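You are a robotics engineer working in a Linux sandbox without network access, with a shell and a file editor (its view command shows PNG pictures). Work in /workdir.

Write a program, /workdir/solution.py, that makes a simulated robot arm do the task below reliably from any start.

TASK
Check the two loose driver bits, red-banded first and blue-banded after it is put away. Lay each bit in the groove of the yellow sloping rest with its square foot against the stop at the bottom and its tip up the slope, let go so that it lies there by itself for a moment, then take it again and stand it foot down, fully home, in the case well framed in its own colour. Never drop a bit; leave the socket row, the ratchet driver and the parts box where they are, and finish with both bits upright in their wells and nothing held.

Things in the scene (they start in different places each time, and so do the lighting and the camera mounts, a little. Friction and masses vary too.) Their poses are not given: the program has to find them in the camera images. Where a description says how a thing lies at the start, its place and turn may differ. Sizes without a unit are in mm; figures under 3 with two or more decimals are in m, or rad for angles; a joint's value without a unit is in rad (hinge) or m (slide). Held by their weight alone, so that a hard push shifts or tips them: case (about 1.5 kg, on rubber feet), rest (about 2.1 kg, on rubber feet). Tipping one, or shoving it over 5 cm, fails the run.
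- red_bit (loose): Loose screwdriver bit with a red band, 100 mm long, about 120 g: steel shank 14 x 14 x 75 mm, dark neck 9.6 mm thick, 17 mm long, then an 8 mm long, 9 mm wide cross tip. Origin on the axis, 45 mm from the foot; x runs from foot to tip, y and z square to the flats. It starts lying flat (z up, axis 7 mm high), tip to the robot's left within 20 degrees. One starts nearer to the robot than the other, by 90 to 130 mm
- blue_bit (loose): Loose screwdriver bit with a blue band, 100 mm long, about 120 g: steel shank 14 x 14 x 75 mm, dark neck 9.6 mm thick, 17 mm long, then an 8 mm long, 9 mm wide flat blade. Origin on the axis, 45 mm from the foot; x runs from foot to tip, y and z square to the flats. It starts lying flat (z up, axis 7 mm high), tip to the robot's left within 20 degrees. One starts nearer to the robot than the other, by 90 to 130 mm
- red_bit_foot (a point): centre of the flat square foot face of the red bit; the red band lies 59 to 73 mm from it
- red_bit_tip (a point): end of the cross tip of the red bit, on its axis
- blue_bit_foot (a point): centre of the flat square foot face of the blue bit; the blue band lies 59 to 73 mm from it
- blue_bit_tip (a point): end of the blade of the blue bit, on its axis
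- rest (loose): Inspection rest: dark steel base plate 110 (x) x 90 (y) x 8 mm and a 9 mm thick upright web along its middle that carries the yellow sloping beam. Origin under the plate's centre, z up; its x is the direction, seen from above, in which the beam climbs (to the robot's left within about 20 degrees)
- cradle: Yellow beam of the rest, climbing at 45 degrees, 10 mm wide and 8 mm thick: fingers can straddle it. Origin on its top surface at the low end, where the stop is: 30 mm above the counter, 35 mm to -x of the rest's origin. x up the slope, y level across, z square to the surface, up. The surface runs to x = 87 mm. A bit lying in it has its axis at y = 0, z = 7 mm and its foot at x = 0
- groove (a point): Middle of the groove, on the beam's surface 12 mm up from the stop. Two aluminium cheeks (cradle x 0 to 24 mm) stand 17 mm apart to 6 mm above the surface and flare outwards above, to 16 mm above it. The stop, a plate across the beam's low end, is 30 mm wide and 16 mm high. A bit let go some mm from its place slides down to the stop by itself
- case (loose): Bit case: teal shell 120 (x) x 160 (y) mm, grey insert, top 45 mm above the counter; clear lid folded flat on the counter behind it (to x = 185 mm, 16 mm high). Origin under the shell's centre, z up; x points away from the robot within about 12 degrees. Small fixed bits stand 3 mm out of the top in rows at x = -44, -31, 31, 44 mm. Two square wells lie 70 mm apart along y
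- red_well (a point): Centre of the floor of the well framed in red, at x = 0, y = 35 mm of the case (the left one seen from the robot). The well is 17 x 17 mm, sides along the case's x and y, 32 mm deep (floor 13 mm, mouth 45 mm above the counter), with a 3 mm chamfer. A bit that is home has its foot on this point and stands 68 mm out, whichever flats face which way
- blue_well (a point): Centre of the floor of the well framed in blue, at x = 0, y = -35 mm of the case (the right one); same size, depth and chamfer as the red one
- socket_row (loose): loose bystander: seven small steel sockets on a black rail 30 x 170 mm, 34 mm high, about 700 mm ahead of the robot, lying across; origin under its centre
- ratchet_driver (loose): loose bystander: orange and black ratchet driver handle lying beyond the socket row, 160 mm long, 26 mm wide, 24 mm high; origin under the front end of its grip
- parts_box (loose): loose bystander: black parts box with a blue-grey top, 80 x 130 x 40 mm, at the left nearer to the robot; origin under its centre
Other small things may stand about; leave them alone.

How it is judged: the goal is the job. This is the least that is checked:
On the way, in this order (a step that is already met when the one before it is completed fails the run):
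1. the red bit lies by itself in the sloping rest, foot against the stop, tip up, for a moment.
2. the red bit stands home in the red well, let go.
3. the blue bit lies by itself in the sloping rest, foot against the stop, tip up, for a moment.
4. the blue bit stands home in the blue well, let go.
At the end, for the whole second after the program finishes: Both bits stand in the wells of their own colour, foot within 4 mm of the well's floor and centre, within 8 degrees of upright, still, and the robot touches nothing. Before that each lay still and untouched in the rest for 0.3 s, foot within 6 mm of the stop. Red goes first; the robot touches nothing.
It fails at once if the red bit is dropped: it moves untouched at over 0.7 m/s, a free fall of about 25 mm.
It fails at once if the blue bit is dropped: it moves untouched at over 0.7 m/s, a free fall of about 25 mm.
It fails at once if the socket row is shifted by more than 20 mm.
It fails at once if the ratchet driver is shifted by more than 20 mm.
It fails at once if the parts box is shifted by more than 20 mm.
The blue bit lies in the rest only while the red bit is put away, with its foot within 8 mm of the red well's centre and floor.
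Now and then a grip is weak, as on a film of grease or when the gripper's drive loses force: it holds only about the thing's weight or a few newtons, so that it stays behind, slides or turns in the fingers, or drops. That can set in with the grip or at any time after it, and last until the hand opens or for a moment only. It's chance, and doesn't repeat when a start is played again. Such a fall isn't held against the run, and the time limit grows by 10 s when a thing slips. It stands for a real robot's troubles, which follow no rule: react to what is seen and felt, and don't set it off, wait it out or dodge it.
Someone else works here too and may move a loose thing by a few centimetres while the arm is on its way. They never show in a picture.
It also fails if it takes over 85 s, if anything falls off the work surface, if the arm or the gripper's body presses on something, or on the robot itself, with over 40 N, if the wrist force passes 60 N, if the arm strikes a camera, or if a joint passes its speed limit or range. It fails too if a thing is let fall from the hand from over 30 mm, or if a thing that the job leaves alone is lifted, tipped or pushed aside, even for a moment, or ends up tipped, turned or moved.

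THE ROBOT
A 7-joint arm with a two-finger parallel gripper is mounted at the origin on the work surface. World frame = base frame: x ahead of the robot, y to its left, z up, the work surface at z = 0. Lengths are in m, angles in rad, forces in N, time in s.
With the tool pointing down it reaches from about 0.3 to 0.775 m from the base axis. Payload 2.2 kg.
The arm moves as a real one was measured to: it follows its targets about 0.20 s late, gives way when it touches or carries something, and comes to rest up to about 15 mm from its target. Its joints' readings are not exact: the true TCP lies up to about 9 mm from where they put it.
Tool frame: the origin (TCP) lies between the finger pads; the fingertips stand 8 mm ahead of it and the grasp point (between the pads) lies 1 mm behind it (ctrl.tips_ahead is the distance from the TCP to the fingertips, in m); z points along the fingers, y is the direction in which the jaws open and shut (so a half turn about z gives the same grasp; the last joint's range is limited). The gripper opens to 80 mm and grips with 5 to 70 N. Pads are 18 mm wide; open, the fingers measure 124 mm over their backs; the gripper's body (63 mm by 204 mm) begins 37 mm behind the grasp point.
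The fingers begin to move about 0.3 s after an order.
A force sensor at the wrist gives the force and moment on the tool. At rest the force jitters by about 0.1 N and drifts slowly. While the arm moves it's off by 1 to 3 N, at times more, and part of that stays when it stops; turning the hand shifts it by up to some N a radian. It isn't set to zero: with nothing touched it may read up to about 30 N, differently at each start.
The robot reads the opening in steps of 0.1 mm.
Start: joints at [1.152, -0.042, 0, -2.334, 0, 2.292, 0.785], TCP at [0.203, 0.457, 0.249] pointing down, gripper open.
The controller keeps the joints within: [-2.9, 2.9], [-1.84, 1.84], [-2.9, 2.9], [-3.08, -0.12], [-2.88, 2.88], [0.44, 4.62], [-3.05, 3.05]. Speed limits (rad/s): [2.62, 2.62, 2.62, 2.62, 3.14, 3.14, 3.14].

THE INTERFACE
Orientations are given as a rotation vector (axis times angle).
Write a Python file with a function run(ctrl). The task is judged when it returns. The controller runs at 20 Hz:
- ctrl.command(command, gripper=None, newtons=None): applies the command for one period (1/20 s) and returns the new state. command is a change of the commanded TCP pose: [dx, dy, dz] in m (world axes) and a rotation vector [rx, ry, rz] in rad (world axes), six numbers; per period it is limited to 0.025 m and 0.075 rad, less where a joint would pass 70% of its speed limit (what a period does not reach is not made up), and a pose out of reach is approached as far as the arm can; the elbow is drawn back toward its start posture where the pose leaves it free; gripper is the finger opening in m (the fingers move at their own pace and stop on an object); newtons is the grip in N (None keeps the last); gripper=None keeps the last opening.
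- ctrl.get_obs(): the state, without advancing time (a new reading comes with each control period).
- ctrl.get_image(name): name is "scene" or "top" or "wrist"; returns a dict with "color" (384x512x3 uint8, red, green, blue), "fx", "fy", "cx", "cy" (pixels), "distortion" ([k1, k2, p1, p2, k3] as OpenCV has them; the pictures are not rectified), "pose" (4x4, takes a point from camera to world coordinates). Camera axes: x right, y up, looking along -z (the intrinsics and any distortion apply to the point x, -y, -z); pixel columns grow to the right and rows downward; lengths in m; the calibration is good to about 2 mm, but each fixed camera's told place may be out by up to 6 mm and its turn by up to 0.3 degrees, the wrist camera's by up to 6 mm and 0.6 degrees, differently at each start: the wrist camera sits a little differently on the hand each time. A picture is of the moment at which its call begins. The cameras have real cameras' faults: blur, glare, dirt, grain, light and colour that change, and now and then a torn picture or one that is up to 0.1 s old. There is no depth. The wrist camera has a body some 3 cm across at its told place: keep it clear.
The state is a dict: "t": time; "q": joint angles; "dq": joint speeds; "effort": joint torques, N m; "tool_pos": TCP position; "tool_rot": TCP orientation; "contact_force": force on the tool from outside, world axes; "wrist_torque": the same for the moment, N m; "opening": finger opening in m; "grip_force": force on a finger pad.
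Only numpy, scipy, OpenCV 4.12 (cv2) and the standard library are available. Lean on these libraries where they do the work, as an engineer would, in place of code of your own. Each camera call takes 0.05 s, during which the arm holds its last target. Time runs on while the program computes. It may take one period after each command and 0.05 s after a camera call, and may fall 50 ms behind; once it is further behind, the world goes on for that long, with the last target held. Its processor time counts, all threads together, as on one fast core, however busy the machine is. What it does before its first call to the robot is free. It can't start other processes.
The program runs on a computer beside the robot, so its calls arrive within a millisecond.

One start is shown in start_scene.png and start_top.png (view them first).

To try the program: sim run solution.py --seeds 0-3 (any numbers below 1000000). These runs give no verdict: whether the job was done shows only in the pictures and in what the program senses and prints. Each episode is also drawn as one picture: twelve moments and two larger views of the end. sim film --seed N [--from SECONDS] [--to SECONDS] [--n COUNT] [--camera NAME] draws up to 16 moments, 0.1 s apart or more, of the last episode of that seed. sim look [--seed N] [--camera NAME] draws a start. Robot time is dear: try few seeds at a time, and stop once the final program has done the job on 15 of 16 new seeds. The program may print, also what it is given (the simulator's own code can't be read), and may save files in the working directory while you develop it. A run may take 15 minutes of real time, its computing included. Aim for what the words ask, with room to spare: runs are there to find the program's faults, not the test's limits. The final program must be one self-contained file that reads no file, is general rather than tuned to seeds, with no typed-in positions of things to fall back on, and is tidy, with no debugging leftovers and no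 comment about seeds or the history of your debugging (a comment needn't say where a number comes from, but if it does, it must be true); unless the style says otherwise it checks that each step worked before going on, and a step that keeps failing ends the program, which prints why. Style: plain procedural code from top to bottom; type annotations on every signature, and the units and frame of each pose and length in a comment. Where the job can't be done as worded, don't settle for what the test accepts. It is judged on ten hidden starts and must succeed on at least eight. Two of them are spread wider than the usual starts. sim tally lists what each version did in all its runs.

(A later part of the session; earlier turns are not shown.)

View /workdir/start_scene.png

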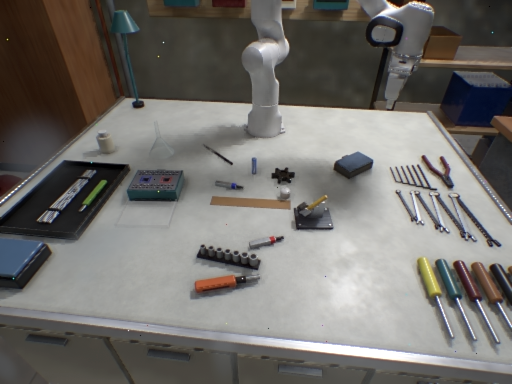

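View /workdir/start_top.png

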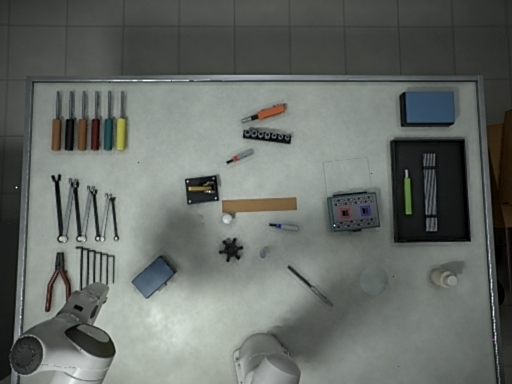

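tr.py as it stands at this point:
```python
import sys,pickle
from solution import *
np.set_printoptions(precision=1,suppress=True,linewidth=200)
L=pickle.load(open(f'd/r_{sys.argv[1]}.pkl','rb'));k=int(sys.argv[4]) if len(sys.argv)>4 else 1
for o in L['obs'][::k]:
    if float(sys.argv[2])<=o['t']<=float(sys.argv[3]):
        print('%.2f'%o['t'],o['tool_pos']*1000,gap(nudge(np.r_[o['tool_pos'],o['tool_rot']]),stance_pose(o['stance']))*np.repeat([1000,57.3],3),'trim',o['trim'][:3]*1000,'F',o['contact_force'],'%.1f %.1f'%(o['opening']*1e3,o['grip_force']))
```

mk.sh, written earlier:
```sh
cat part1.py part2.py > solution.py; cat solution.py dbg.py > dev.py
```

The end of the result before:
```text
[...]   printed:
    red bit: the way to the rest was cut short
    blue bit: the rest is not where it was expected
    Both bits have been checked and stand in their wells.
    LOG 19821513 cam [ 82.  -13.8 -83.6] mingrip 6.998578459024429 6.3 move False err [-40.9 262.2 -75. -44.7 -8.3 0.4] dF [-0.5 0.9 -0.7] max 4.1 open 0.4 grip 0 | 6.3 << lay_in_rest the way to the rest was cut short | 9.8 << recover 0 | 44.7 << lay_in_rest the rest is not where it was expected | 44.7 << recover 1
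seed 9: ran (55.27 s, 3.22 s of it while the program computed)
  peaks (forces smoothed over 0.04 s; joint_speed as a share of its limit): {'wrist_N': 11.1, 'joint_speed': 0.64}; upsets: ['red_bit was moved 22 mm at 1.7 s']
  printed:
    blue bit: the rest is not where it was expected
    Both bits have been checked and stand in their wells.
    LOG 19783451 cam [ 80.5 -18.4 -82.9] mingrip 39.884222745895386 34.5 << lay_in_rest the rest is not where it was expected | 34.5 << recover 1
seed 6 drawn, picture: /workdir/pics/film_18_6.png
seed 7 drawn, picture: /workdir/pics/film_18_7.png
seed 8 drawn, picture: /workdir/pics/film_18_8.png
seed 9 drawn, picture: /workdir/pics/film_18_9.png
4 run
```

```bash
cd /workdir; awk '$1>31 && $1<44' d/r_19800062.txt; echo; awk '($1>4.5 && $1<15)||($1>42 && $1<49)' d/r_19821513.txt; echo;  awk '$1>32 && $1<37' d/r_19783451.txt; cat > pk.py <<'E'
import sys,pickle,numpy as np
for t in sys.argv[1:]:
    L=pickle.load(open(f'd/r_{t}.pkl','rb'));F=np.array([o['contact_force'] for o in L['obs']]);d=np.linalg.norm(F-np.median(F,0),axis=1)
    print(t,[(round(o['t'],2),round(x)) for o,x in zip(L['obs'],d) if x>12]);g=[(round(o['t'],1),round(o['grip_force'])) for o in L['obs'] if .008<o['opening']<.0142 and o['jaws']==0 and o['grip_force']<37];print('  weak',g[::max(1,len(g)//8)])
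E
python3 pk.py 19800062 19794889 19821513 19783451
```

```text
 31.3   move True err [ 0.5  0.3 -1.4  0.1  0.1 -0.2] dF [-0.6  0.   0.4] max 1.5 open 34.0 grip 0
 31.9   feel True went 3.0 of 10.0 aside [-0.5  0.3  0. ] dF [-6.9 -0.7 12.4] max 14.2 z 11.8
 32.5   jaws 13.6 grip 40
 32.5 << pick_up True
 32.5 >> lay_in_rest 1
 35.4   move True err [ 2.2  4.1  1.6  0.3 -0.2  0.3] dF [ 0.3 -0.4 -1.4] max 5.3 open 13.5 grip 40
 35.4    fit#19 9 q=0.23 [ 464.2 -220.7  117.7] d [ 0.4  0.3  0.3  0.   0.1 -0.1]
 35.4    fit#20 9 q=0.77 [ 463.7 -218.6  113.4] d [-0.1  1.6 -2.7  3.1  0.1 -0.4]
 35.4   grip True [-45.5   0.    2.5  -0.6] -> [-43.7  -0.6   6.   -1.9]
 35.5    search [ 493.9 -183.     4.7] 116 0.49
 35.5    fit#21 19 q=0.38 [ 498.9 -180.8   22.7] d [ 1.3 -0.5 -9.2 -0.1  0.2 -2.3]
 35.5    fit#22 19 q=0.17 [ 490.  -183.7   43.2] d [-3.9 -0.6 -1.5 -0.   0.  -2.2]
 35.5    fit#23 19 q=0.35 [ 485.6 -190.5   48.8] d [-8.6  0.8  4.1  0.1  0.1 -0.9]
 35.7    search [ 489.1 -194.9    4.7] 96 0.55
 35.7    fit#24 19 q=0.61 [ 490.  -192.9   32.8] d [-0.7 -0.4 -2.6  0.4  0.1 -3. ]
 35.7    fit#25 19 q=0.60 [ 489.5 -193.8   35. ] d [ 0.5  1.1 -9.7  0.6 -0.3 -4.7]
 35.7    fit#26 19 q=0.39 [ 485.5 -190.6   47.8] d [-8.7  0.7  3.2  0.1  0.1 -0.8]
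 35.9    search [ 489.1 -194.9    4.7] 96 0.54
 35.9    fit#27 19 q=0.59 [ 492.6 -189.9   28.9] d [ 0.8  1.6 -2.7  0.   0.8 -0.6]
 35.9    fit#28 19 q=0.48 [ 490.1 -193.5   35.8] d [ 1.1  1.5 -8.9 -0.1  0.1 -4.3]
 35.9    fit#29 19 q=0.40 [ 485.5 -190.6   47.6] d [-8.8  0.7  2.9  0.1  0.  -0.9]
 38.5   move False err [-2.9 -2.6  2.4  0.5 -0.1 -0.3] dF [-2.5 -1.4  1.3] max 8.9 open 13.5 grip 40
 38.5 << lay_in_rest the bit did not get down to the groove
 38.5 >> recover 1 1
 38.5 << recover 1
 38.5 >> lay_in_rest 1
 40.0   move True err [ 3.1  0.9  0.5 -0.2 -0.4  0. ] dF [ 2.9  1.1 -1.4] max 6.2 open 13.5 grip 40
 40.0    fit#30 9 q=0.78 [ 466.1 -231.6  102.3] d [ 0.1  0.2 -0.1  0.3  0.   0. ]
 40.0    fit#31 9 q=0.83 [ 466.1 -230.   101.1] d [ 0.1  0.2 -0.8 -0.4 -0.1  0.2]
 40.0   grip True [-43.7  -0.6   6.   -1.9] -> [-43.6  -0.5   6.4  -1.6]
 40.2    search [ 493.5 -186.2   -7.2] 101 0.55
 40.2    fit#32 19 q=0.49 [ 492.2 -189.    25.8] d [-3.4 -6.7  5.6  0.8 -0.1 -3.8]
 40.2    fit#33 19 q=0.61 [ 491.4 -190.8   27.4] d [-2.1 -4.6 -5.4  0.8  0.7 -9.6]
 40.2    fit#34 19 q=0.82 [ 486.  -197.8   38.2] d [-4.  -5.2  5.4 -0.4  0.5 -5.7]
 41.5   move True err [-1.4  0.4 -1.3 -0.1  0.3  0.3] dF [ 0.3 -0.2 -0.8] max 1.9 open 13.5 grip 40
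 42.3   feel True went 12.1 of 24.0 aside [1.7 0.3 0.5] dF [-1.4 -1.8  4.1] max 4.7 z 78.3
 42.7   move True err [ 0.1 -0.9 -0.7 -0.3  0.1 -0.2] dF [ 1.9  1.9 -3.8] max 5.1 open 13.5 grip 40
 43.3   feel True went 7.5 of 18.0 aside [ 1.2 -0.  -0.1] dF [-0.1  1.3  3.5] max 3.7 z 73.3

  4.8   feel True went 2.0 of 10.0 aside [0.3 1.6 0. ] dF [-3.3  0.4  5.4] max 6.4 z 11.8
  5.4   jaws 13.6 grip 40
  5.4 << pick_up True
  5.4 >> lay_in_rest 0
  6.3   move False err [-40.9 262.2 -75.  -44.7  -8.3   0.4] dF [-0.5  0.9 -0.7] max 4.1 open 0.4 grip 0
  6.3 << lay_in_rest the way to the rest was cut short
  6.3 >> recover 0 1
  7.1   jaws 33.9 grip 0
  8.3   move True err [-1.1  1.1 -0.2  0.1 -0.2  0.1] dF [-0.1 -0.3 -0.4] max 2.1 open 34.0 grip 0
  8.3 >> find_bit 0
  9.8   move True err [-1.9 -0.4 -6.8 -0.4  0.8  0.1] dF [0.3 0.1 0.2] max 4.2 open 34.0 grip 0
  9.8    search [468.2 -16.7   7. ] 99 0.82
  9.8    search [410.8 213.2  54. ] 108 0.07
  9.8    fit#1 10 q=0.94 [461.6  26.9  14.2] d [ 1.8 -1.5 -6.7 -1.3 -0.   2.5]
  9.8 << find_bit True
  9.8 << recover 0
  9.8 >> pick_up 0
 11.5   move True err [-0.1 -0.2  0.5  0.1  0.  -0. ] dF [-0.6  0.   0.1] max 2.8 open 34.0 grip 0
 11.5    search [463.6  -7.7  15.2] 99 0.80
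 11.5    fit#2 10 q=0.86 [459.9  34.1  10.3] d [ 0.9  0.2  0.8 -0.6 -0.1  0.5]
 12.7   move True err [ 0.3 -0.2 -2.1 -0.1  0.2 -0.1] dF [ 0.2 -0.1 -0.2] max 2.2 open 34.0 grip 0
 13.2   feel True went 2.9 of 10.0 aside [-0.5  0.7  0. ] dF [-5.9 -0.4  8.8] max 10.6 z 11.8
 13.9   jaws 13.6 grip 40
 13.9 << pick_up True
 13.9 >> lay_in_rest 0
 44.1   move True err [ 2.1  1.2  1.7 -0.  -0.3 -0.2] dF [ 1.1 -0.7 -1.8] max 5.6 open 13.8 grip 40
 44.1    fit#19 9 q=0.88 [ 506.3 -221.7  119.2] d [-0.1  1.2  0.7  0.2  0.2 -0.2]
 44.1    fit#20 9 q=0.81 [ 506.3 -222.7  118.1] d [-0.   0.1 -0.5 -0.8 -0.1 -0. ]
 44.1   grip True [-46.    0.    1.7  -0.2] -> [-44.6  -0.1   2.3   0.1]
 44.2    search [ 524.  -178.2    5.4] 127 0.57
 44.2    fit#21 19 q=0.37 [ 527.1 -179.8   31.6] d [ 0.9 -4.4 -0.8  0.2 -0.5 -4.6]
 44.2    fit#22 19 q=0.17 [ 522.  -179.    44.1] d [-2.  -0.8 -1.2 -0.1  0.1 -0.7]
 44.2    fit#23 19 q=0.21 [ 520.  -183.4   47.3] d [-7.7  0.5  1.9  0.  -0.6 -1.5]
 44.4    search [ 524.  -178.5    5.4] 127 0.57
 44.4    fit#24 19 q=0.16 [ 522.7 -178.7   47.8] d [-0.3  0.3  0.6  0.  -0.  -2.2]
 44.4    fit#25 19 q=0.17 [ 521.9 -178.9   44.6] d [-2.1 -0.4 -0.8 -0.   0.1 -1.2]
 44.4    fit#26 19 q=0.21 [ 520.6 -182.2   44.2] d [-7.1  1.8 -1.2 -0.  -0.6 -1.3]
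 44.7    search [ 524.  -178.5    5.4] 127 0.57
 44.7    fit#27 19 q=0.16 [ 522.7 -178.3   47.7] d [-0.3  0.6  0.5  0.  -0.  -2.1]
 44.7    fit#28 19 q=0.16 [ 521.4 -178.1   42.9] d [-2.6  0.4 -2.5  0.  -0.1 -1.9]
 44.7    fit#29 19 q=0.21 [ 520.7 -181.8   43.5] d [-7.   2.2 -1.9 -0.  -0.4 -1.1]
 44.7 << lay_in_rest the rest is not where it was expected
 44.7 >> recover 1 1
 44.7 << recover 1
 44.7 >> lay_in_rest 1
 46.0   move True err [-0.6  2.7 -2.2  0.4  0.3 -0. ] dF [-0.  -0.   0.1] max 1.4 open 13.8 grip 40
 46.0    fit#30 9 q=0.95 [ 503.8 -222.3  113.5] d [-0.2  0.1 -0.2  0.2  0.1 -0.1]
 46.0    fit#31 9 q=0.88 [ 503.8 -221.8  112.8] d [-0.1  0.6 -1.   1.2  0.2 -0.1]
 46.0   grip True [-44.6  -0.1   2.3   0.1] -> [-44.7  -0.4   2.7   0.3]
 46.2    search [ 521.  -193.5    5.4] 100 0.64
 46.2    fit#32 19 q=1.00 [ 520.8 -191.5   39.1] d [-0.2  0.5 -0.6 -0.9  0.4 -0.3]
 47.5   move True err [-1.6 -0.8 -0.7 -0.1  0.3  0.1] dF [-0.6  0.3  0. ] max 1.8 open 13.8 grip 40
 48.4   feel True went 15.4 of 24.0 aside [0.7 1.1 0.9] dF [-1.  -2.3  4.9] max 5.5 z 75.3
 48.8   move True err [ 0.2 -0.1  0.4 -0.3 -0.1 -0.1] dF [ 1.2  1.9 -4.5] max 5.4 open 13.8 grip 40

 34.0   move True err [ 1.4 -0.7  1.1 -0.2 -0.3  0.1] dF [ 0.2  0.5 -1.1] max 4.4 open 13.6 grip 40
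 34.0    fit#17 9 q=0.85 [441.2 188.5 114.3] d [-0.   0.3  0.1  0.4  0.2 -0. ]
 34.0    fit#18 9 q=0.81 [441.1 189.3 114.2] d [-0.1  1.1 -0.   2.6  0.3  0.2]
 34.0   grip True [-44.2   0.    2.7   0. ] -> [-43.9  -0.    3.2   0.4]
 34.1    search [468.6 233.9   3.9] 138 0.45
 34.1    fit#19 19 q=0.21 [465.7 226.8  57.5] d [-0.8 -1.7  0.8  0.1 -0.1 -1.8]
 34.1    fit#20 19 q=0.18 [463.  237.6  41.5] d [-5.6  3.8 -2.4  0.1 -0.1 -1.9]
 34.1    fit#21 19 q=0.49 [462.1 229.2  33.7] d [ -1.   -2.9 -10.3   0.1  -0.    5.3]
 34.3    search [466.  233.6   3.9] 135 0.46
 34.3    fit#22 19 q=0.17 [465.1 228.1  51.8] d [-0.1 -1.6 -1.2 -0.  -0.  -3.2]
 34.3    fit#23 19 q=0.18 [462.9 232.5  44.4] d [-3.1 -1.1  0.4 -0.   0.  -2.5]
 34.3    fit#24 19 q=0.53 [459.2 222.8  45. ] d [-3.9 -9.3  1.1  0.2 -0.1  5.6]
 34.5    search [468.1 232.    3.9] 138 0.46
 34.5    fit#25 19 q=0.22 [465.4 227.1  56.6] d [-0.7 -1.7 -0.1  0.  -0.1 -2.8]
 34.5    fit#26 19 q=0.25 [463.8 226.5  45.4] d [-4.3 -5.6  1.4 -0.1  0.1 -6. ]
 34.5    fit#27 19 q=0.52 [461.9 228.9  34. ] d [-1.2 -3.2 -9.9 -0.1 -0.1  5.2]
 34.5 << lay_in_rest the rest is not where it was expected
 34.5 >> recover 1 1
 34.5 << recover 1
 34.5 >> lay_in_rest 1
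 36.0   move True err [-0.4 -1.8 -1.6  0.1  0.2  0.2] dF [-0.4  0.2  0.3] max 1.5 open 13.6 grip 40
 36.0    fit#28 9 q=0.80 [439.3 187.2 111.1] d [-0.1  0.2 -0.2  0.3  0.1  0. ]
 36.0    fit#29 9 q=0.76 [439.3 188.5 110.3] d [0.  0.5 0.  1.6 0.2 0.1]
 36.0   grip True [-43.9  -0.    3.2   0.4] -> [-43.9  -0.1   3.7   0.7]
 36.1    search [460.2 228.1   3.9] 107 0.59
 36.1    fit#30 19 q=0.81 [460.8 227.2  33. ] d [-2.4 -5.3  2.  -0.   0.6 -5.3]
 36.1    fit#31 19 q=1.00 [458.6 223.   39.9] d [-1.6 -5.1 -4.1 -0.4 -0.1 -8.2]
19800062 [(31.87, 15)]
  weak [(32.6, 16), (32.7, 12), (32.7, 12), (32.8, 11), (32.8, 11), (32.9, 11), (50.2, 22), (50.3, 9)]
19794889 [(25.72, 14), (38.22, 15), (38.27, 16), (38.32, 13)]
  weak [(17.5, 28), (33.6, 19), (34.2, 19), (34.8, 19), (35.4, 19), (36.3, 19), (36.9, 19), (37.5, 19), (38.1, 19)]
19821513 [(33.39, 13), (62.76, 13), (62.81, 13)]
  weak [(5.5, 17), (5.6, 8), (5.6, 7), (5.7, 7), (5.7, 7), (5.8, 7), (5.8, 7)]
19783451 [(5.58, 21), (10.71, 16), (38.17, 13), (51.73, 14)]
  weak []
```

```bash
cd /workdir; python3 - <<'E'
import pickle,numpy as np
np.set_printoptions(precision=1,suppress=True,linewidth=200)
L=pickle.load(open('d/r_19821513.pkl','rb'));O=L['obs'];t=np.array([o['t'] for o in O]);dq=np.array([o['dq'] for o in O])
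j=np.abs(np.diff(dq,2,axis=0)).max(1)
for i in np.argsort(-j)[:8]:print(t[i+1],j[i],O[i+1]['contact_force'],O[i+1]['opening'])
M=np.array([o['wrist_torque'] for o in O]);d=np.linalg.norm(M-np.median(M,0),axis=1);print([(t[i],d[i].round(2)) for i in np.argsort(-d)[:8]])
print([ (o['t'],o['contact_force']) for n,im,o in L['shots'] if np.linalg.norm(o['contact_force']-O[0]['contact_force'])>6])
E
python3 tr.py 19821513 5.3 7.2; grep -E "feel|move" d/r_19821513.txt | cut -c1-150 | awk '{print}' | grep -E "max (1[0-9]|[2-9][0-9]|[6-9])\."
```

View /workdir/pics/film_18_8.png

```text
6.3583 0.6038565033325134 [1.  1.4 9.6] 0.000405
6.3083 0.4383631897658988 [0.3 1.9 6.6] 0.000405
5.9583 0.426151728164768 [1.1 0.3 7.5] 0.000945
26.65 0.4141463553552115 [-0.5  3.3  7.2] 0.013635
1.6083 0.31657137426817084 [ 0.4 -0.8  7.3] 0.03402
56.1417 0.3161033001410347 [-1.2  0.6  8.6] 0.013635
6.0083 0.2742912235290782 [ 2.6  0.1 11.5] 0.000405
3.3083 0.26629059043297776 [0.2 0.1 8.2] 0.03402
[(np.float64(15.65), np.float64(1.45)), (np.float64(43.3917), np.float64(1.44)), (np.float64(15.6), np.float64(1.43)), (np.float64(43.3417), np.float64(1.42)), (np.float64(15.7), np.float64(1.42)), (np.float64(15.55), np.float64(1.41)), (np.float64(15.75), np.float64(1.4)), (np.float64(43.4417), np.float64(1.4))]
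[]
5.31 [459.3  33.1  13.2] [ 1.   0.  -0.6 -0.1 -0.2  0.1] trim [-0.8 -0.4  1.9] F [-0.1  1.  12.1] 13.8 40.0
5.36 [459.3  33.1  13.2] [ 1.   0.  -0.6 -0.  -0.2  0.2] trim [-0.8 -0.4  2. ] F [ 0.2 -0.   9.1] 13.6 40.0
5.41 [459.3  33.1  13.2] [ 1.   0.  -0.6 -0.  -0.2  0.2] trim [-0.9 -0.4  2. ] F [0.3 0.4 9.1] 13.6 40.0
5.46 [459.3  33.1  13.2] [ 1.  -0.  -1.7  0.  -0.2  0.2] trim [-0.9 -0.4  2. ] F [0.2 0.5 9.1] 13.6 40.0
5.51 [459.3  33.1  13.3] [ 1.1 -0.  -4.   0.  -0.2  0.1] trim [-1.  -0.4  2.1] F [0.8 0.6 7.7] 13.9 16.9
5.56 [459.2  33.2  13.4] [ 1.   0.1 -7.3 -0.  -0.2 -0. ] trim [-1.  -0.4  2.1] F [ 0.8 -0.1  7.4] 13.9 7.8
5.61 [458.9  33.5  13.7] [  0.7   0.4 -11.6  -0.1  -0.1  -0. ] trim [-1.1 -0.4  2.2] F [ 0.9 -0.2  7.2] 13.9 7.1
5.66 [458.5  33.8  14.5] [  0.2   1.2 -17.5  -0.2  -0.1   0. ] trim [-1.1 -0.4  2.3] F [ 0.3 -0.1  6.7] 13.9 7.0
5.71 [458.3  34.   16.2] [ -0.2   2.8 -25.5  -0.5  -0.    0.1] trim [-1.1 -0.5  2.4] F [0.6 0.3 6.1] 13.9 7.0
5.76 [458.3  34.   19. ] [ -0.5   5.  -35.3  -0.9  -0.    0.2] trim [-1.1 -0.5  2.6] F [0.4 0.3 6.4] 13.9 7.0
5.81 [458.5  33.8  23.4] [ -0.8   7.8 -45.2  -1.4   0.    0.3] trim [-1.1 -0.5  2.7] F [1.1 1.6 6.8] 13.8 7.0
5.86 [459.2  33.2  29.7] [ -0.6  11.2 -54.8  -1.9   0.1   0.3] trim [-1.1 -0.5  2.8] F [0.7 0.7 6.7] 7.2 0.0
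5.91 [460.6  31.7  38.6] [ 1.4 -1.5  8.9  0.2  0.6 -0.2] trim [-1.1 -0.5  2.8] F [-0.3  0.8  6.7] 2.6 0.0
5.96 [462.5  29.2  49.9] [ 3.3 -4.  20.1  0.6  0.7 -0.3] trim [-1.2 -0.5  2.4] F [1.1 0.3 7.5] 0.9 0.0
6.01 [465.3  26.5  60.5] [ 6.1 -6.7 30.8  1.   0.3 -0.6] trim [-1.3 -0.3  1.4] F [ 2.6  0.1 11.5] 0.4 0.0
6.06 [466.7  24.8  66. ] [ 7.5 -8.4 36.2  1.1 -0.3 -0.8] trim [-1.6  0.1 -0.1] F [ 1.  -2.  12.4] 0.4 0.0
6.11 [465.9  24.8  64.5] [ 6.7 -8.4 34.8  1.1 -0.7 -0.8] trim [-2.   0.5 -2. ] F [ 1.2 -1.4 12.3] 0.4 0.0
6.16 [463.3  26.5  57.6] [ 4.1 -6.7 27.9  0.8 -0.8 -0.7] trim [-2.3  0.9 -3.7] F [ 1.6 -0.2 10. ] 0.4 0.0
6.21 [459.8  29.2  47.6] [ 0.6 -4.  17.9  0.4 -0.6 -0.5] trim [-2.6  1.3 -5.1] F [-1.5  1.1  9.7] 0.4 0.0
6.26 [456.4  32.2  37.1] [-2.8 -0.9  7.4  0.1 -0.2 -0.2] trim [-2.6  1.5 -6. ] F [-0.2  1.3  8.4] 0.4 0.0
6.31 [453.8  35.   27.9] [-5.4  1.9 -1.9 -0.2  0.2 -0. ] trim [-2.4  1.5 -6.3] F [0.3 1.9 6.6] 0.4 0.0
6.36 [454.4  36.1  25.6] [-4.9  2.9 -4.1 -0.3  0.   0. ] trim [-2.2  1.4 -6.3] F [1.  1.4 9.6] 0.4 0.0
6.41 [455.9  36.7  26.1] [-3.3  3.6 -3.7 -0.2 -0.1  0. ] trim [-1.9  1.3 -6. ] F [0.9 0.2 8.6] 0.4 0.0
6.46 [457.2  37.2  25.8] [-2.1  4.  -3.9 -0.1 -0.2 -0. ] trim [-1.8  1.1 -5.9] F [1.2 0.9 7.9] 0.4 0.0
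6.51 [458.   37.2  25.9] [-1.3  4.  -3.9  0.1 -0.1 -0.1] trim [-1.7  0.9 -5.7] F [1.  0.1 8.2] 0.4 0.0
6.56 [458.5  36.4  26.1] [-0.7  3.2 -3.7  0.2 -0.1 -0.2] trim [-1.6  0.7 -5.5] F [0.9 0.7 7.9] 0.4 0.0
6.61 [458.9  35.   26.2] [-0.4  1.8 -3.6  0.1 -0.1 -0.2] trim [-1.6  0.5 -5.3] F [1.2 0.4 8.6] 2.6 0.0
6.66 [458.9  33.8  26.2] [-0.3  0.6 -3.6  0.  -0.1  0. ] trim [-1.5  0.4 -5.1] F [0.3 0.2 8.1] 6.6 0.0
6.71 [458.9  32.9  26.2] [-0.3 -0.3 -3.6 -0.1 -0.1  0.3] trim [-1.5  0.4 -4.9] F [ 1.1 -0.   8. ] 11.3 0.0
6.76 [458.9  32.6  26.1] [-0.3 -0.6 -3.6 -0.2 -0.1  0.4] trim [-1.5  0.4 -4.8] F [0.9 0.5 8.3] 16.2 0.0
6.81 [458.9  32.6  26.1] [-0.4 -0.6 -3.6 -0.2 -0.   0.4] trim [-1.5  0.4 -4.6] F [0.5 0.4 8.1] 21.2 0.0
6.86 [458.8  32.7  26.1] [-0.4 -0.5 -3.6 -0.2 -0.   0.3] trim [-1.5  0.5 -4.4] F [ 0.5 -0.   8.2] 26.1 0.0
6.91 [458.8  33.   26.1] [-0.4 -0.2 -3.7 -0.1 -0.   0.2] trim [-1.5  0.5 -4.2] F [0.7 0.3 8.2] 30.8 0.0
6.96 [458.8  33.4  26.1] [-0.5  0.3 -3.7 -0.1 -0.   0.1] trim [-1.4  0.5 -4. ] F [0.7 0.4 8.3] 32.9 0.0
7.01 [458.7  34.   26.1] [-0.5  0.8 -3.7 -0.1 -0.   0.1] trim [-1.4  0.5 -3.8] F [0.9 0.8 8.3] 33.6 0.0
7.06 [458.7  34.4  26. ] [-0.6  1.2 -3.7 -0.1 -0.   0.1] trim [-1.4  0.5 -3.7] F [0.7 0.7 7.7] 33.9 0.0
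7.11 [458.6  34.6  26. ] [-0.6  1.5 -3.7 -0.  -0.   0.1] trim [-1.4  0.4 -3.5] F [0.8 0.8 8.2] 33.9 0.0
7.16 [458.6  34.6  26. ] [-0.6  1.4 -4.9 -0.  -0.   0.1] trim [-1.3  0.3 -3.3] F [0.7 0.8 8.1] 34.0 0.0
  4.8   feel True went 2.0 of 10.0 aside [0.3 1.6 0. ] dF [-3.3  0.4  5.4] max 6.4 z 11.8
 13.2   feel True went 2.9 of 10.0 aside [-0.5  0.7  0. ] dF [-5.9 -0.4  8.8] max 10.6 z 11.8
 33.4   feel True went 38.9 of 46.0 aside [1.  0.1 0. ] dF [-3.1 -2.  13.5] max 14.0 z 83.9
 40.9   feel True went 5.1 of 10.0 aside [-2.1 -0.1  0. ] dF [-5.4  0.8  8.8] max 10.4 z 13.5
 62.7   feel True went 37.9 of 46.0 aside [1.4 0.7 0. ] dF [-2.8 -2.3 11.6] max 12.2 z 83.3
```

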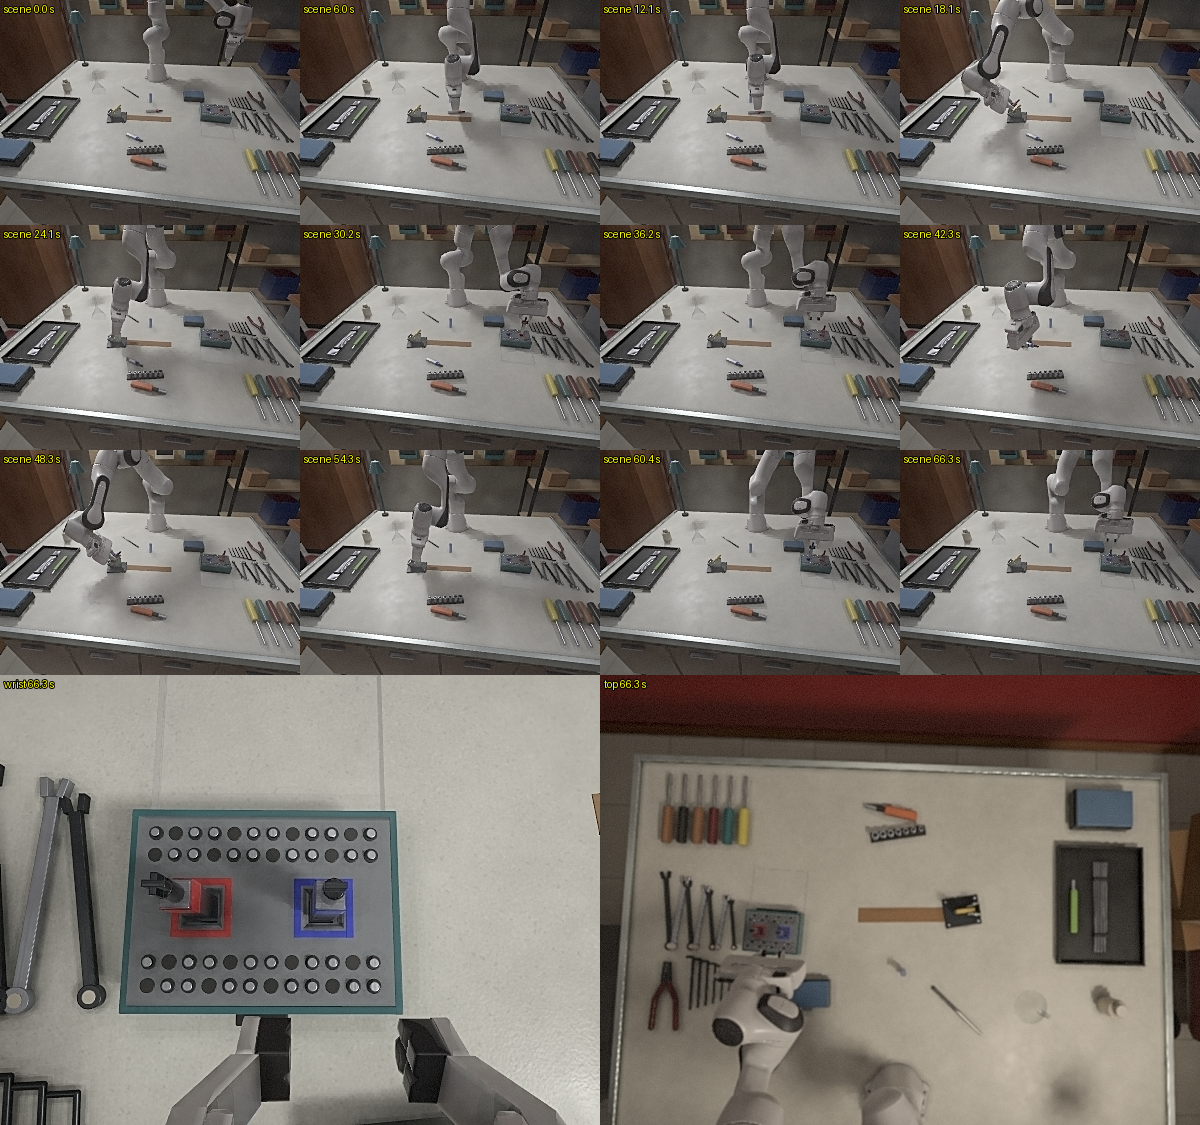

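```bash
cd /workdir && cat part1.py
```

```bash
cd /workdir && cat part2.py
```

```bash
cd /workdir && cat dbg.py mk.sh ov.py tr.py pk.py viz.py; sim tally; ls d | tail -40
```

```text
"""Check two driver bits in the sloping rest, then stand each in its well of the case.

Each bit is picked off the counter, laid in the rest, taken again at a steeper angle to the
fingers and lowered into its well. The fixed cameras say roughly where things are; just before
each contact a model of the thing is fitted to the edges in a wrist picture.

Lengths are in m (mm where marked), angles in rad, forces in N, times in s. Frames:
  world   the robot's base: x ahead, y left, z up.
  tool    at the TCP: z along the fingers, y along the jaws' travel, x toward the wrist camera.
  bit     at the centre of the foot: x toward the tip, z square to the upper flat.
  rest, cradle, case   as in the task's description.
A "pose" is a 4x4 matrix that takes points from a thing's frame to the frame named with it.
A "stance" is a tool pose in the world as (x, y, z, heading, tilt): at tilt 0 the fingers point
down and tool x points along the heading; a positive tilt swings the fingers toward the heading.
"""
from dataclasses import dataclass, field
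from itertools import product
from typing import Any, NamedTuple, Sequence

import cv2
import numpy as np
from scipy.ndimage import map_coordinates, maximum_filter, uniform_filter1d
from scipy.optimize import least_squares
from scipy.spatial.transform import Rotation

Array = np.ndarray
MM = 1e-3
DEG = np.pi / 180
UP = np.array([0.0, 0.0, 1.0])


# ---------------------------------------------------------------- poses

def make_pose(place: Sequence[float], heading: float = 0.0, climb: float = 0.0) -> Array:
    """Pose at `place` (m) whose x axis has this heading and climbs at this angle (rad)."""
    pose = np.eye(4)
    pose[:3, :3] = Rotation.from_euler("ZY", [heading, -climb]).as_matrix()
    pose[:3, 3] = place
    return pose


def nudge(twist: Sequence[float]) -> Array:
    """Pose made of a shift (m) and a rotation vector (rad), six numbers."""
    pose = np.eye(4)
    pose[:3, :3] = cv2.Rodrigues(np.array(twist[3:6], float))[0]
    pose[:3, 3] = twist[:3]
    return pose


def gap(goal: Array, pose: Array) -> Array:
    """Shift (m) and rotation vector (rad), in world axes, from one world pose to `goal`."""
    turn = Rotation.from_matrix(goal[:3, :3] @ pose[:3, :3].T).as_rotvec()
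    return np.r_[goal[:3, 3] - pose[:3, 3], turn]


def shifted(pose: Array, twist: Array) -> Array:
    """A world pose moved by a shift (m) and a rotation vector (rad) in world axes."""
    moved = nudge(twist)
    moved[:3, :3] = moved[:3, :3] @ pose[:3, :3]
    moved[:3, 3] += pose[:3, 3]
    return moved


def apply(pose: Array, points: Any) -> Array:
    """Points (m) taken from a thing's frame to the frame its pose is given in."""
    return np.asarray(points) @ pose[:3, :3].T + pose[:3, 3]


def heading_of(pose: Array) -> float:
    """Heading (rad, world) of a pose's x axis, read from its level y axis."""
    return float(np.arctan2(-pose[0, 1], pose[1, 1]))


def stance_pose(stance: Array) -> Array:
    """Tool pose (world) of a stance."""
    return make_pose(stance[:3], stance[3], stance[4]) @ np.diag([1.0, -1.0, -1.0, 1.0])


# ---------------------------------------------------------------- models of the things

# Paints. The first five are also the channels of a picture. An edge between two paints is
# sought in the channel of the lower one; steel may be lighter or darker than what is behind it.
RED, BLUE, YELLOW, TEAL, DARK, STEEL, PLAIN, UNKNOWN = range(8)
NAMES = {RED: "red", BLUE: "blue"}


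class Box(NamedTuple):
    pose: Array  # of its centre, in the frame of the thing it belongs to
    half: Array  # half its size, m
    paint: int


class Cue(NamedTuple):
    """A channel is higher by about `contrast` at some points of a thing than at others."""
    channel: int
    high: Array  # m, the thing's frame
    low: Array  # m, the thing's frame
    contrast: float


def box(paint: int, x: Sequence[float], y: Sequence[float], z: Sequence[float],
        frame: Array = np.eye(4)) -> Box:
    """Box that spans the given ranges (mm) in `frame`, a pose in the thing's frame."""
    spans = np.sort([x, y, z]) * MM
    return Box(frame @ make_pose(spans.mean(axis=1)), np.diff(spans).ravel() / 2, paint)


def rod(paint: int, x: Sequence[float], radius: float, frame: Array = np.eye(4)) -> list[Box]:
    """A round part, as an eight-sided prism along the x axis of `frame`; sizes in mm."""
    return [box(paint, x, (-radius, radius), (-0.414 * radius, 0.414 * radius),
                frame @ nudge([0, 0, 0, roll * DEG, 0, 0])) for roll in (0, 45, 90, 135)]


def placed(model: list[Box], pose: Array) -> list[Box]:
    """A model's boxes in the frame that `pose` is given in."""
    return [part._replace(pose=pose @ part.pose) for part in model]


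def grid(x: Sequence[float], y: Sequence[float], z: Sequence[float]) -> Array:
    """All combinations of the coordinates (mm) as points (m)."""
    return np.array(list(product(x, y, z))) * MM


SLOPE = 45 * DEG
HALF_SHANK = 7 * MM
WELL_DEPTH = 32 * MM
CRADLE = make_pose((-35 * MM, 0, 30 * MM), 0, SLOPE)  # rest frame
SEAT = CRADLE @ make_pose((0, 0, HALF_SHANK))  # a bit that lies in the groove, rest frame
WELL_Y = {RED: 35, BLUE: -35}  # mm, case frame
HOME = {paint: make_pose((0, y * MM, 13 * MM), 0, 90 * DEG)  # a bit that is home, case frame
        for paint, y in WELL_Y.items()}


def bit_model(paint: int) -> list[Box]:
    """A bit (bit frame)."""
    cross = [box(DARK, (92, 100), (-1.2, 1.2), (-4.6, 4.6))] if paint == RED else []
    return [box(STEEL, (0, 59), (-7, 7), (-7, 7)), box(paint, (59, 73), (-7.2, 7.2), (-7.2, 7.2)),
            box(STEEL, (73, 75), (-7, 7), (-7, 7)),
            box(UNKNOWN, (75, 75.1), (-6.2, 6.2), (-6.2, 6.2)),  # the shoulder mirrors the neck
            *rod(DARK, (75, 92), 4.5), box(DARK, (92, 100), (-4.6, 4.6), (-1.2, 1.2)), *cross]


def hand_model(opening: float) -> list[Box]:
    """The room that the fingers take (tool frame) at this opening (m)."""
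    inner = opening / 2 / MM
    return [box(UNKNOWN, (-half, half), (side * (inner + near), side * (inner + far)), z)
            for side in (-1, 1)
            for half, near, far, z in ((10.5, 0, 16, (-12, 9.5)), (13, 3, 24, (-24, -8)),
                                       (14, 3, 30, (-50, -20)))]


BIT = {paint: bit_model(paint) for paint in NAMES}
REST = [box(DARK, (-54.5, 54.5), (-44.5, 44.5), (1, 8)),  # less its rounded edges
        box(YELLOW, (0, 87.5), (-5, 5), (-8, 0), CRADLE),
        box(UNKNOWN, (-6, 26), (-19, 19), (-10, 18), CRADLE),  # the stop and the cheeks
        *[part for place in grid([-45, 45], [-35, 35], [0])  # the bolts' heads
          for part in rod(STEEL, (10, 11), 3.9, make_pose(place, 0, 90 * DEG))]]
CASE = [box(TEAL, (-60, 60), (-80, 80), (1, 41)),
        box(PLAIN, (-55, 55), (-75, 75), (41, 45)),
        box(UNKNOWN, (-70, -59), (-20, 20), (15, 43)),  # the catch
        *[part for paint, y in WELL_Y.items() for part in (
            box(paint, (-17, 17), (y - 17, y + 17), (44, 45.02)),
            box(PLAIN, (-12.8, 12.8), (y - 12.8, y + 12.8), (44, 45.04)))]]


def frame_points(y: float, half: float) -> Array:
    """Points (m, case frame) on a square of half side `half` (mm) round the well at `y` (mm)."""
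    points = grid(np.linspace(-half, half, 5), np.linspace(-half, half, 5), [45])
    return points[np.abs(points[:, :2]).max(axis=1) > 0.9 * half * MM] + (0, y * MM, 0)


# The first cue of each thing is a small patch of colour from which the search starts.
NECK_POINTS = grid([80, 85, 90, 95], [-2, 2], [2])
BEAM_POINTS = apply(CRADLE, grid([35, 45, 55, 65, 75, 82], [-2, 2], [0]))
BIT_CUES = {paint: [
    Cue(paint, grid([62, 66, 70], [-4, 0, 4], [7]),
        np.r_[grid([66], [-22, 22], [0]), grid([35, 45, 88], [0], [5])], 0.25),
    Cue(DARK, NECK_POINTS, grid([82, 90, 98], [-13, 13], [-5]), 0.35),
    Cue(DARK, NECK_POINTS, np.r_[grid([10, 25, 40, 52], [0], [7]), grid([114], [-4, 4], [-5])], 0.3),
] for paint in NAMES}
REST_CUES = [
    Cue(YELLOW, BEAM_POINTS, apply(CRADLE, grid([35, 55, 75], [-14, 14], [-4])), 0.2),
    Cue(DARK, grid([-40, -20, 0, 20, 40], [-40, 40], [8]),
        grid([-40, -20, 0, 20, 40], [-52, 52], [4]), 0.5),
    Cue(DARK, grid([50], [-28, -18, 18, 28], [8]), grid([63], [-28, -18, 18, 28], [4]), 0.5)]
CASE_CUES = [
    *[Cue(paint, frame_points(y, 14.5), frame_points(y, 24), 0.2) for paint, y in WELL_Y.items()],
    Cue(DARK, np.r_[grid([-57, 57], [-50, 0, 50], [44]), grid([-30, 0, 30], [-77, 77], [44])],
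        np.r_[grid([-80, 80], [-50, 0, 50], [44]), grid([-30, 0, 30], [-100, 100], [44])], 0.4)]


# ---------------------------------------------------------------- pictures

FEW_POINTS = 20  # a thing that shows fewer edge points counts as hidden


class Picture(NamedTuple):
    channels: Array  # (5, rows, columns): redness, blueness, yellowness, tealness, darkness
    matrix: Array  # pinhole camera matrix, pixels
    pose: Array  # of the camera (x right, y down, z ahead), world


class Edges(NamedTuple):
    points: Array  # m, the thing's frame
    normals: Array  # unit vectors in the picture, toward the side that has the paint
    paints: Array
    trust: Array  # 1, or less where a shadow on the counter could pass for the edge


def develop(shot: dict[str, Any]) -> Picture:
    """Rectify a camera's picture, balance it on the counter's white and split it by paint."""
    matrix = np.array([[shot["fx"], 0, shot["cx"]], [0, shot["fy"], shot["cy"]], [0, 0, 1]])
    colour = cv2.undistort(shot["color"], matrix, np.asarray(shot["distortion"]))
    colour = cv2.GaussianBlur(colour.astype(np.float32), (0, 0), 0.6)
    sample = colour[::6, ::6].reshape(-1, 3)
    light = sample.sum(axis=1)
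    white = np.median(sample[light >= np.percentile(light, 60)], axis=0)
    r, g, b = cv2.split(colour / np.maximum(white, 1))
    channels = np.maximum([r - g - abs(g - b), b - g - abs(g - r),
                           np.minimum(r, g) - b - abs(r - g) / 2, np.minimum(g, b) - r], 0)
    return Picture(np.concatenate([channels, [1 - (r + g + b) / 3]]), matrix,
                   shot["pose"] @ np.diag([1.0, -1.0, -1.0, 1.0]))


def project(picture: Picture, points: Array) -> Array:
    """Pixels (column, row) of points (m, world)."""
    local = (points - picture.pose[:3, 3]) @ picture.pose[:3, :3] @ picture.matrix.T
    return local[..., :2] / np.maximum(local[..., 2:], 1 * MM)


def in_view(picture: Picture, pixels: Array, margin: float) -> Array:
    """Which pixels lie more than `margin` pixels inside the picture."""
    size = np.array(picture.channels.shape[:0:-1])
    return ((pixels > margin) & (pixels < size - 1 - margin)).all(axis=-1)


def read(picture: Picture, image: Array, points: Array) -> Array:
    """Values of one of the picture's images at points (m, world)."""
    pixels = np.rint(project(picture, points)).astype(int)
    return image[pixels[..., 1].clip(0, image.shape[0] - 1), pixels[..., 0].clip(0, image.shape[1] - 1)]


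def cue_scores(picture: Picture, cues: list[Cue], turns: Array, places: Array) -> Array:
    """How well (0 to 1) the cues are met with the thing at each rotation and place (m, world)."""
    score = np.ones(len(places))
    for cue in cues:
        high, low = (read(picture, picture.channels[cue.channel],
                          points @ turns.transpose(0, 2, 1) + places[:, None]).mean(axis=1)
                     for points in (cue.high, cue.low))
        share = np.maximum(high - low, 0) / cue.contrast
        score *= share / (share + 0.5)
    return score ** (1 / len(cues))


def search(picture: Picture, cues: list[Cue], centre: Array, span: Sequence[float], step: float,
           headings: Array) -> tuple[Array, float]:
    """Best level pose (world) of a thing, and its score.

    Its origin is sought at the height of `centre` (m, world), within about `span` (m) of it in
    x and y, on a grid of `step` (m) and at the given headings (rad).
    """
    anchor = cues[0].high.mean(axis=0)
    patch = np.ptp(cues[0].high, axis=0).max() / 2
    offsets = [np.arange(-half - 0.05, half + 0.05, step) for half in span]
    spots = np.stack(np.meshgrid(*offsets, [anchor[2]]), axis=-1)[:, :, 0] + centre
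    colour = read(picture, picture.channels[cues[0].channel], spots) * in_view(picture, project(picture, spots), 0)
    blobs = cv2.GaussianBlur(colour, (0, 0), patch / step) - cv2.GaussianBlur(colour, (0, 0), 3 * patch / step)
    peaks = blobs == maximum_filter(blobs, 5)
    starts = spots[peaks][np.argsort(-blobs[peaks])[:10]]
    coarse = grid(*2 * [np.arange(-2, 3) * patch / 3 / MM], [0])
    fine = grid(*2 * [np.arange(-3, 4) * patch / 9 / MM], [0])
    for around in (coarse, fine):
        anchors = np.repeat((starts[:, None] + around).reshape(-1, 3), len(headings), axis=0)
        turns = np.tile(Rotation.from_euler("z", headings[:, None]).as_matrix(),
                        (len(anchors) // len(headings), 1, 1))
        places = anchors - turns @ anchor
        scores = cue_scores(picture, cues, turns, places)
        tied = scores >= 0.99 * scores.max()
        best = scores.argmax()
        tied &= np.linalg.norm(places - places[best], axis=1) < 15 * MM
        heading = np.angle((turns[tied, 0, 0] + 1j * turns[tied, 1, 0]).mean())
        starts, headings = anchors[[best]], heading + np.arange(-10, 11, 2) * DEG
    return make_pose(places[tied].mean(axis=0), heading), float(scores[best])


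def cast(picture: Picture, boxes: list[Box], pixels: Array) -> tuple[Array, Array]:
    """Paint and depth (m, along the camera's axis) of the nearest box (world) at each pixel."""
    rays = np.c_[pixels, np.ones(len(pixels))] @ np.linalg.inv(picture.matrix).T @ picture.pose[:3, :3].T
    paints, depths = np.full(len(rays), PLAIN), np.full(len(rays), np.inf)
    for part in boxes:
        eye = (picture.pose[:3, 3] - part.pose[:3, 3]) @ part.pose[:3, :3]
        pace = 1 / (part.pose[:3, :3].T @ rays.T + 1e-12)
        middle, spread = -eye[:, None] * pace, part.half[:, None] * abs(pace)
        enter, leave = (middle - spread).max(axis=0), (middle + spread).min(axis=0)
        hit = (enter < leave) & (enter > 0) & (enter < depths)
        paints[hit], depths[hit] = part.paint, enter[hit]
    return paints, depths


def outline(picture: Picture, model: list[Box], pose: Array, others: list[Box]) -> Edges:
    """Points where the paint changes on a thing at `pose` (world), seen past `others` (world)."""
    points, tangents = [], []
    for part, axis in product(model, range(3)):
        if part.paint != UNKNOWN and part.half[axis] > 1.3 * MM:
            count = 2 if part.half[axis] < 2.5 * MM else int(np.clip(part.half[axis] / MM / 2, 10, 24))
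            spots = [(-1, 1)] * 3
            spots[axis] = np.linspace(-1, 1, count + 2)[1:-1]
            points.append(apply(part.pose, np.array(list(product(*spots))) * part.half))
            tangents.append(np.tile(part.pose[:3, axis], (4 * count, 1)))
    points, tangents = np.concatenate(points), np.concatenate(tangents)
    world = apply(pose, points)
    pixels = project(picture, world)
    normals = (project(picture, apply(pose, points + tangents * MM)) - pixels)[:, ::-1] * (1, -1)
    length = np.linalg.norm(normals, axis=1)
    normals /= length[:, None] + 1e-9
    paints, depths = cast(picture, placed(model, pose) + others,
                          np.r_[pixels + 0.3 * normals, pixels - 0.3 * normals])
    paints, depths = paints.reshape(2, -1), depths.reshape(2, -1)
    depth = (world - picture.pose[:3, 3]) @ picture.pose[:3, 2]
    keep = ((paints[0] != paints[1]) & (paints.max(axis=0) != UNKNOWN) & (length > 0.4)
            & (depths.max(axis=0) > depth - 1.5 * MM) & in_view(picture, pixels, 6))
    normals[paints[1] < paints[0]] *= -1
    trust = np.where((paints.min(axis=0) >= DARK) & (paints.max(axis=0) == PLAIN), 0.45, 1.0)
    return Edges(points[keep], normals[keep], paints.min(axis=0)[keep], trust[keep])


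def best_of(picture: Picture, edges: Edges, poses: Array) -> tuple[Array, float]:
    """The one of many poses (world) with the most contrast across the model's edges, and how much."""
    pixels = project(picture, edges.points @ poses[:, :3, :3].transpose(0, 2, 1) + poses[:, None, :3, 3])
    channel = np.broadcast_to(np.minimum(edges.paints, DARK), pixels.shape[:2])
    inside, outside = (map_coordinates(picture.channels, [channel, at[..., 1], at[..., 0]], order=0, mode="nearest")
                       for at in (pixels + 2.5 * edges.normals, pixels - 2.5 * edges.normals))
    rise = np.where(edges.paints == STEEL, abs(inside - outside), inside - outside)
    scores = np.average(np.tanh(rise / 0.2), axis=1, weights=edges.trust)
    return poses[scores.argmax()], float(scores.max())


def sharpen(picture: Picture, model: list[Box], guess: Array, anchor: Array, others: list[Box]) -> Array:
    """Improve the heading and distance of a level pose (world) whose point `anchor` (m, the
    thing's frame) already lies right in the picture."""
    edges = outline(picture, model, guess, others)
    if len(edges.points) < FEW_POINTS:
        return guess
    centre = apply(guess, anchor)
    ray = (centre - picture.pose[:3, 3]) / np.linalg.norm(centre - picture.pose[:3, 3])
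    places = centre + (np.arange(-14, 15, 4)[:, None, None] * MM * ray + grid([-1, 0, 1], [-1, 0, 1], [0])).reshape(-1, 3)
    turned = [make_pose((0, 0, 0), heading_of(guess) + turn * DEG) @ make_pose(-anchor)
              for turn in np.arange(-15, 16, 1.5)]
    poses = np.repeat([turned], len(places), axis=0)
    poses[..., :3, 3] += places[:, None]
    return best_of(picture, edges, poses.reshape(-1, 4, 4))[0]


def find_edges(picture: Picture, edges: Edges, pose: Array, reach: float) -> tuple[Array, Array]:
    """The pixel of the best matching edge within `reach` pixels of each model point, and
    whether there is one; `pose` is the thing's (world)."""
    pixels = project(picture, apply(pose, edges.points))
    steps = np.arange(-reach - 1, reach + 1.1, 0.5)
    line = pixels[:, None] + steps[:, None] * edges.normals[:, None]
    channel = np.broadcast_to(np.minimum(edges.paints, DARK)[:, None], line.shape[:2])
    values = map_coordinates(picture.channels, [channel, line[..., 1], line[..., 0]], order=1, mode="nearest")
    rise, steps = values[:, 4:] - values[:, :-4], steps[2:-2]
    rise = np.where((edges.paints == STEEL)[:, None], abs(rise), rise)
    inner = rise[:, 1:-1]
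    peaks = np.where((inner >= rise[:, :-2]) & (inner > rise[:, 2:]), inner, 0)
    best = (peaks / (1 + (steps[1:-1] / reach) ** 2)).argmax(axis=1)
    rows = np.arange(len(best))
    before, top, after = (rise[rows, best + k] for k in range(3))
    offset = steps[best + 1] + 0.25 * (after - before) / np.maximum(2 * top - before - after, 1e-6)
    found = peaks[rows, best] > 0.045
    return pixels + np.where(found, offset, 0)[:, None] * edges.normals, found


def align(picture: Picture, edges: Edges, pose: Array, prior: Array, pivot: Array, leeway: Array,
          reach: float) -> Array:
    """Pose (world) that brings the model's points onto the edges found round `pose`.

    It may differ from `prior` (world) by about `leeway` (three shifts in m and three turns in
    rad, along the axes of `pivot`, a pose in the thing's frame). Blur makes a paint look wider
    or narrower than it is, so each paint's edges get a common offset too.
    """
    pixels, found = find_edges(picture, edges, pose, reach)
    unpivot = np.linalg.inv(pivot)
    points, normals, paints = apply(unpivot, edges.points[found]), edges.normals[found], edges.paints[found]
    trust = edges.trust[found]
    base = prior @ pivot
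    start = np.r_[gap(np.linalg.inv(base) @ pose @ pivot, np.eye(4)) / leeway, np.zeros(STEEL + 1)]

    def misfit(change: Array) -> Array:
        x = start + change
        miss = project(picture, apply(base @ nudge(x[:6] * leeway), points)) - pixels[found]
        miss = ((miss * normals).sum(axis=1) + 0.5 * x[6:][paints]) / (0.25 * reach)
        return np.r_[trust * np.sign(miss) * np.sqrt(np.log1p(miss ** 2)), 2 * x]

    x = start + least_squares(misfit, np.zeros_like(start), method="lm", ftol=1e-3, max_nfev=150).x
    return base @ nudge(x[:6] * leeway) @ unpivot


def support(picture: Picture, edges: Edges, pose: Array) -> float:
    """Share of a model's points that lie on an edge at `pose` (world), each paint counting alike."""
    if len(edges.points) < FEW_POINTS / 2:
        return 0.0
    points = apply(pose, edges.points)
    pixels, found = find_edges(picture, edges, pose, 3)
    slack = np.maximum(1.5, 0.6 * MM * picture.matrix[0, 0] / np.linalg.norm(points - picture.pose[:3, 3], axis=1))
    good = found & (np.linalg.norm(pixels - project(picture, points), axis=1) < slack)
    counts = np.bincount(edges.paints)
    weights = np.minimum(counts, 25)[edges.paints] / counts[edges.paints]
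    return float(np.average(good, weights=weights))


def fit(picture: Picture, model: list[Box], guess: Array, pivot: Array, leeway: Array,
        others: list[Box], reach: float = 12) -> tuple[Array, float]:
    """Pose (world) of a thing near `guess` (world) from its edges, and the pose's support."""
    pose = guess
    for reach in (reach, reach / 2 + 1, 3, 2):
        edges = outline(picture, model, pose, others)
        if len(edges.points) < FEW_POINTS:
            return guess, 0.0
        pose = align(picture, edges, pose, guess, pivot, leeway, reach)
    return pose, support(picture, edges, pose)


# Edges of a finger's dark pad as the wrist camera sees them: two ends (mm; tool x, distance out
# from the pad's gripping face, tool z). The first two are sharp enough to measure by; the others
# tell the pad from the finger round it.
PAD_LINES = np.array([[(9.2, 2.5, 4.3), (9.2, 7.5, 4.3)], [(9.2, 8.9, 2.5), (9.2, 8.9, -8)],
                      [(-9.5, 7, -9.3), (-9.5, 2, -9.3)], [(-9.5, 0.6, -8.5), (-9.5, 0.6, -3)]])


def pad_edges(picture: Picture, tool: Array, opening: float, lines: Array) -> Edges:
    """Points (tool frame) on `lines` of both pads, with the tool at `tool` (world) and the
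    fingers `opening` (m) apart."""
    points, normals = [], []
    for side, (start, end) in product((-1, 1), lines):
        line = (np.linspace(start, end, 12) * MM + (0, opening / 2, 0)) * (1, side, 1)
        across, down = np.diff(project(picture, apply(tool, line[[0, -1]])), axis=0)[0]
        points.append(line)
        normals += 12 * [side * np.array([-down, across]) / np.hypot(across, down)]
    return Edges(np.concatenate(points), np.array(normals), np.full(len(normals), DARK), np.ones(len(normals)))


def fit_pads(picture: Picture, tool: Array, opening: float) -> tuple[Array, float]:
    """Pose (world) at which the tool seems to be in a wrist picture, going by its finger pads,
    and the pose's support; `tool` (world) and `opening` (m) are what the robot reads."""
    every, sharp = (pad_edges(picture, tool, opening, lines) for lines in (PAD_LINES, PAD_LINES[:2]))
    shifts = grid(*3 * [np.arange(-9, 9.1, 1.5)])
    poses = np.repeat([tool], len(shifts), axis=0)
    poses[:, :3, 3] += shifts
    pose, _ = best_of(picture, every, poses)
    leeway = np.array([8 * MM] * 3 + [0.3 * DEG] * 3)
    for edges, reach in ((every, 5), (sharp, 3), (sharp, 2)):
        pose = align(picture, edges, pose, tool, np.eye(4), leeway, reach)
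    return pose, support(picture, sharp, pose)
```

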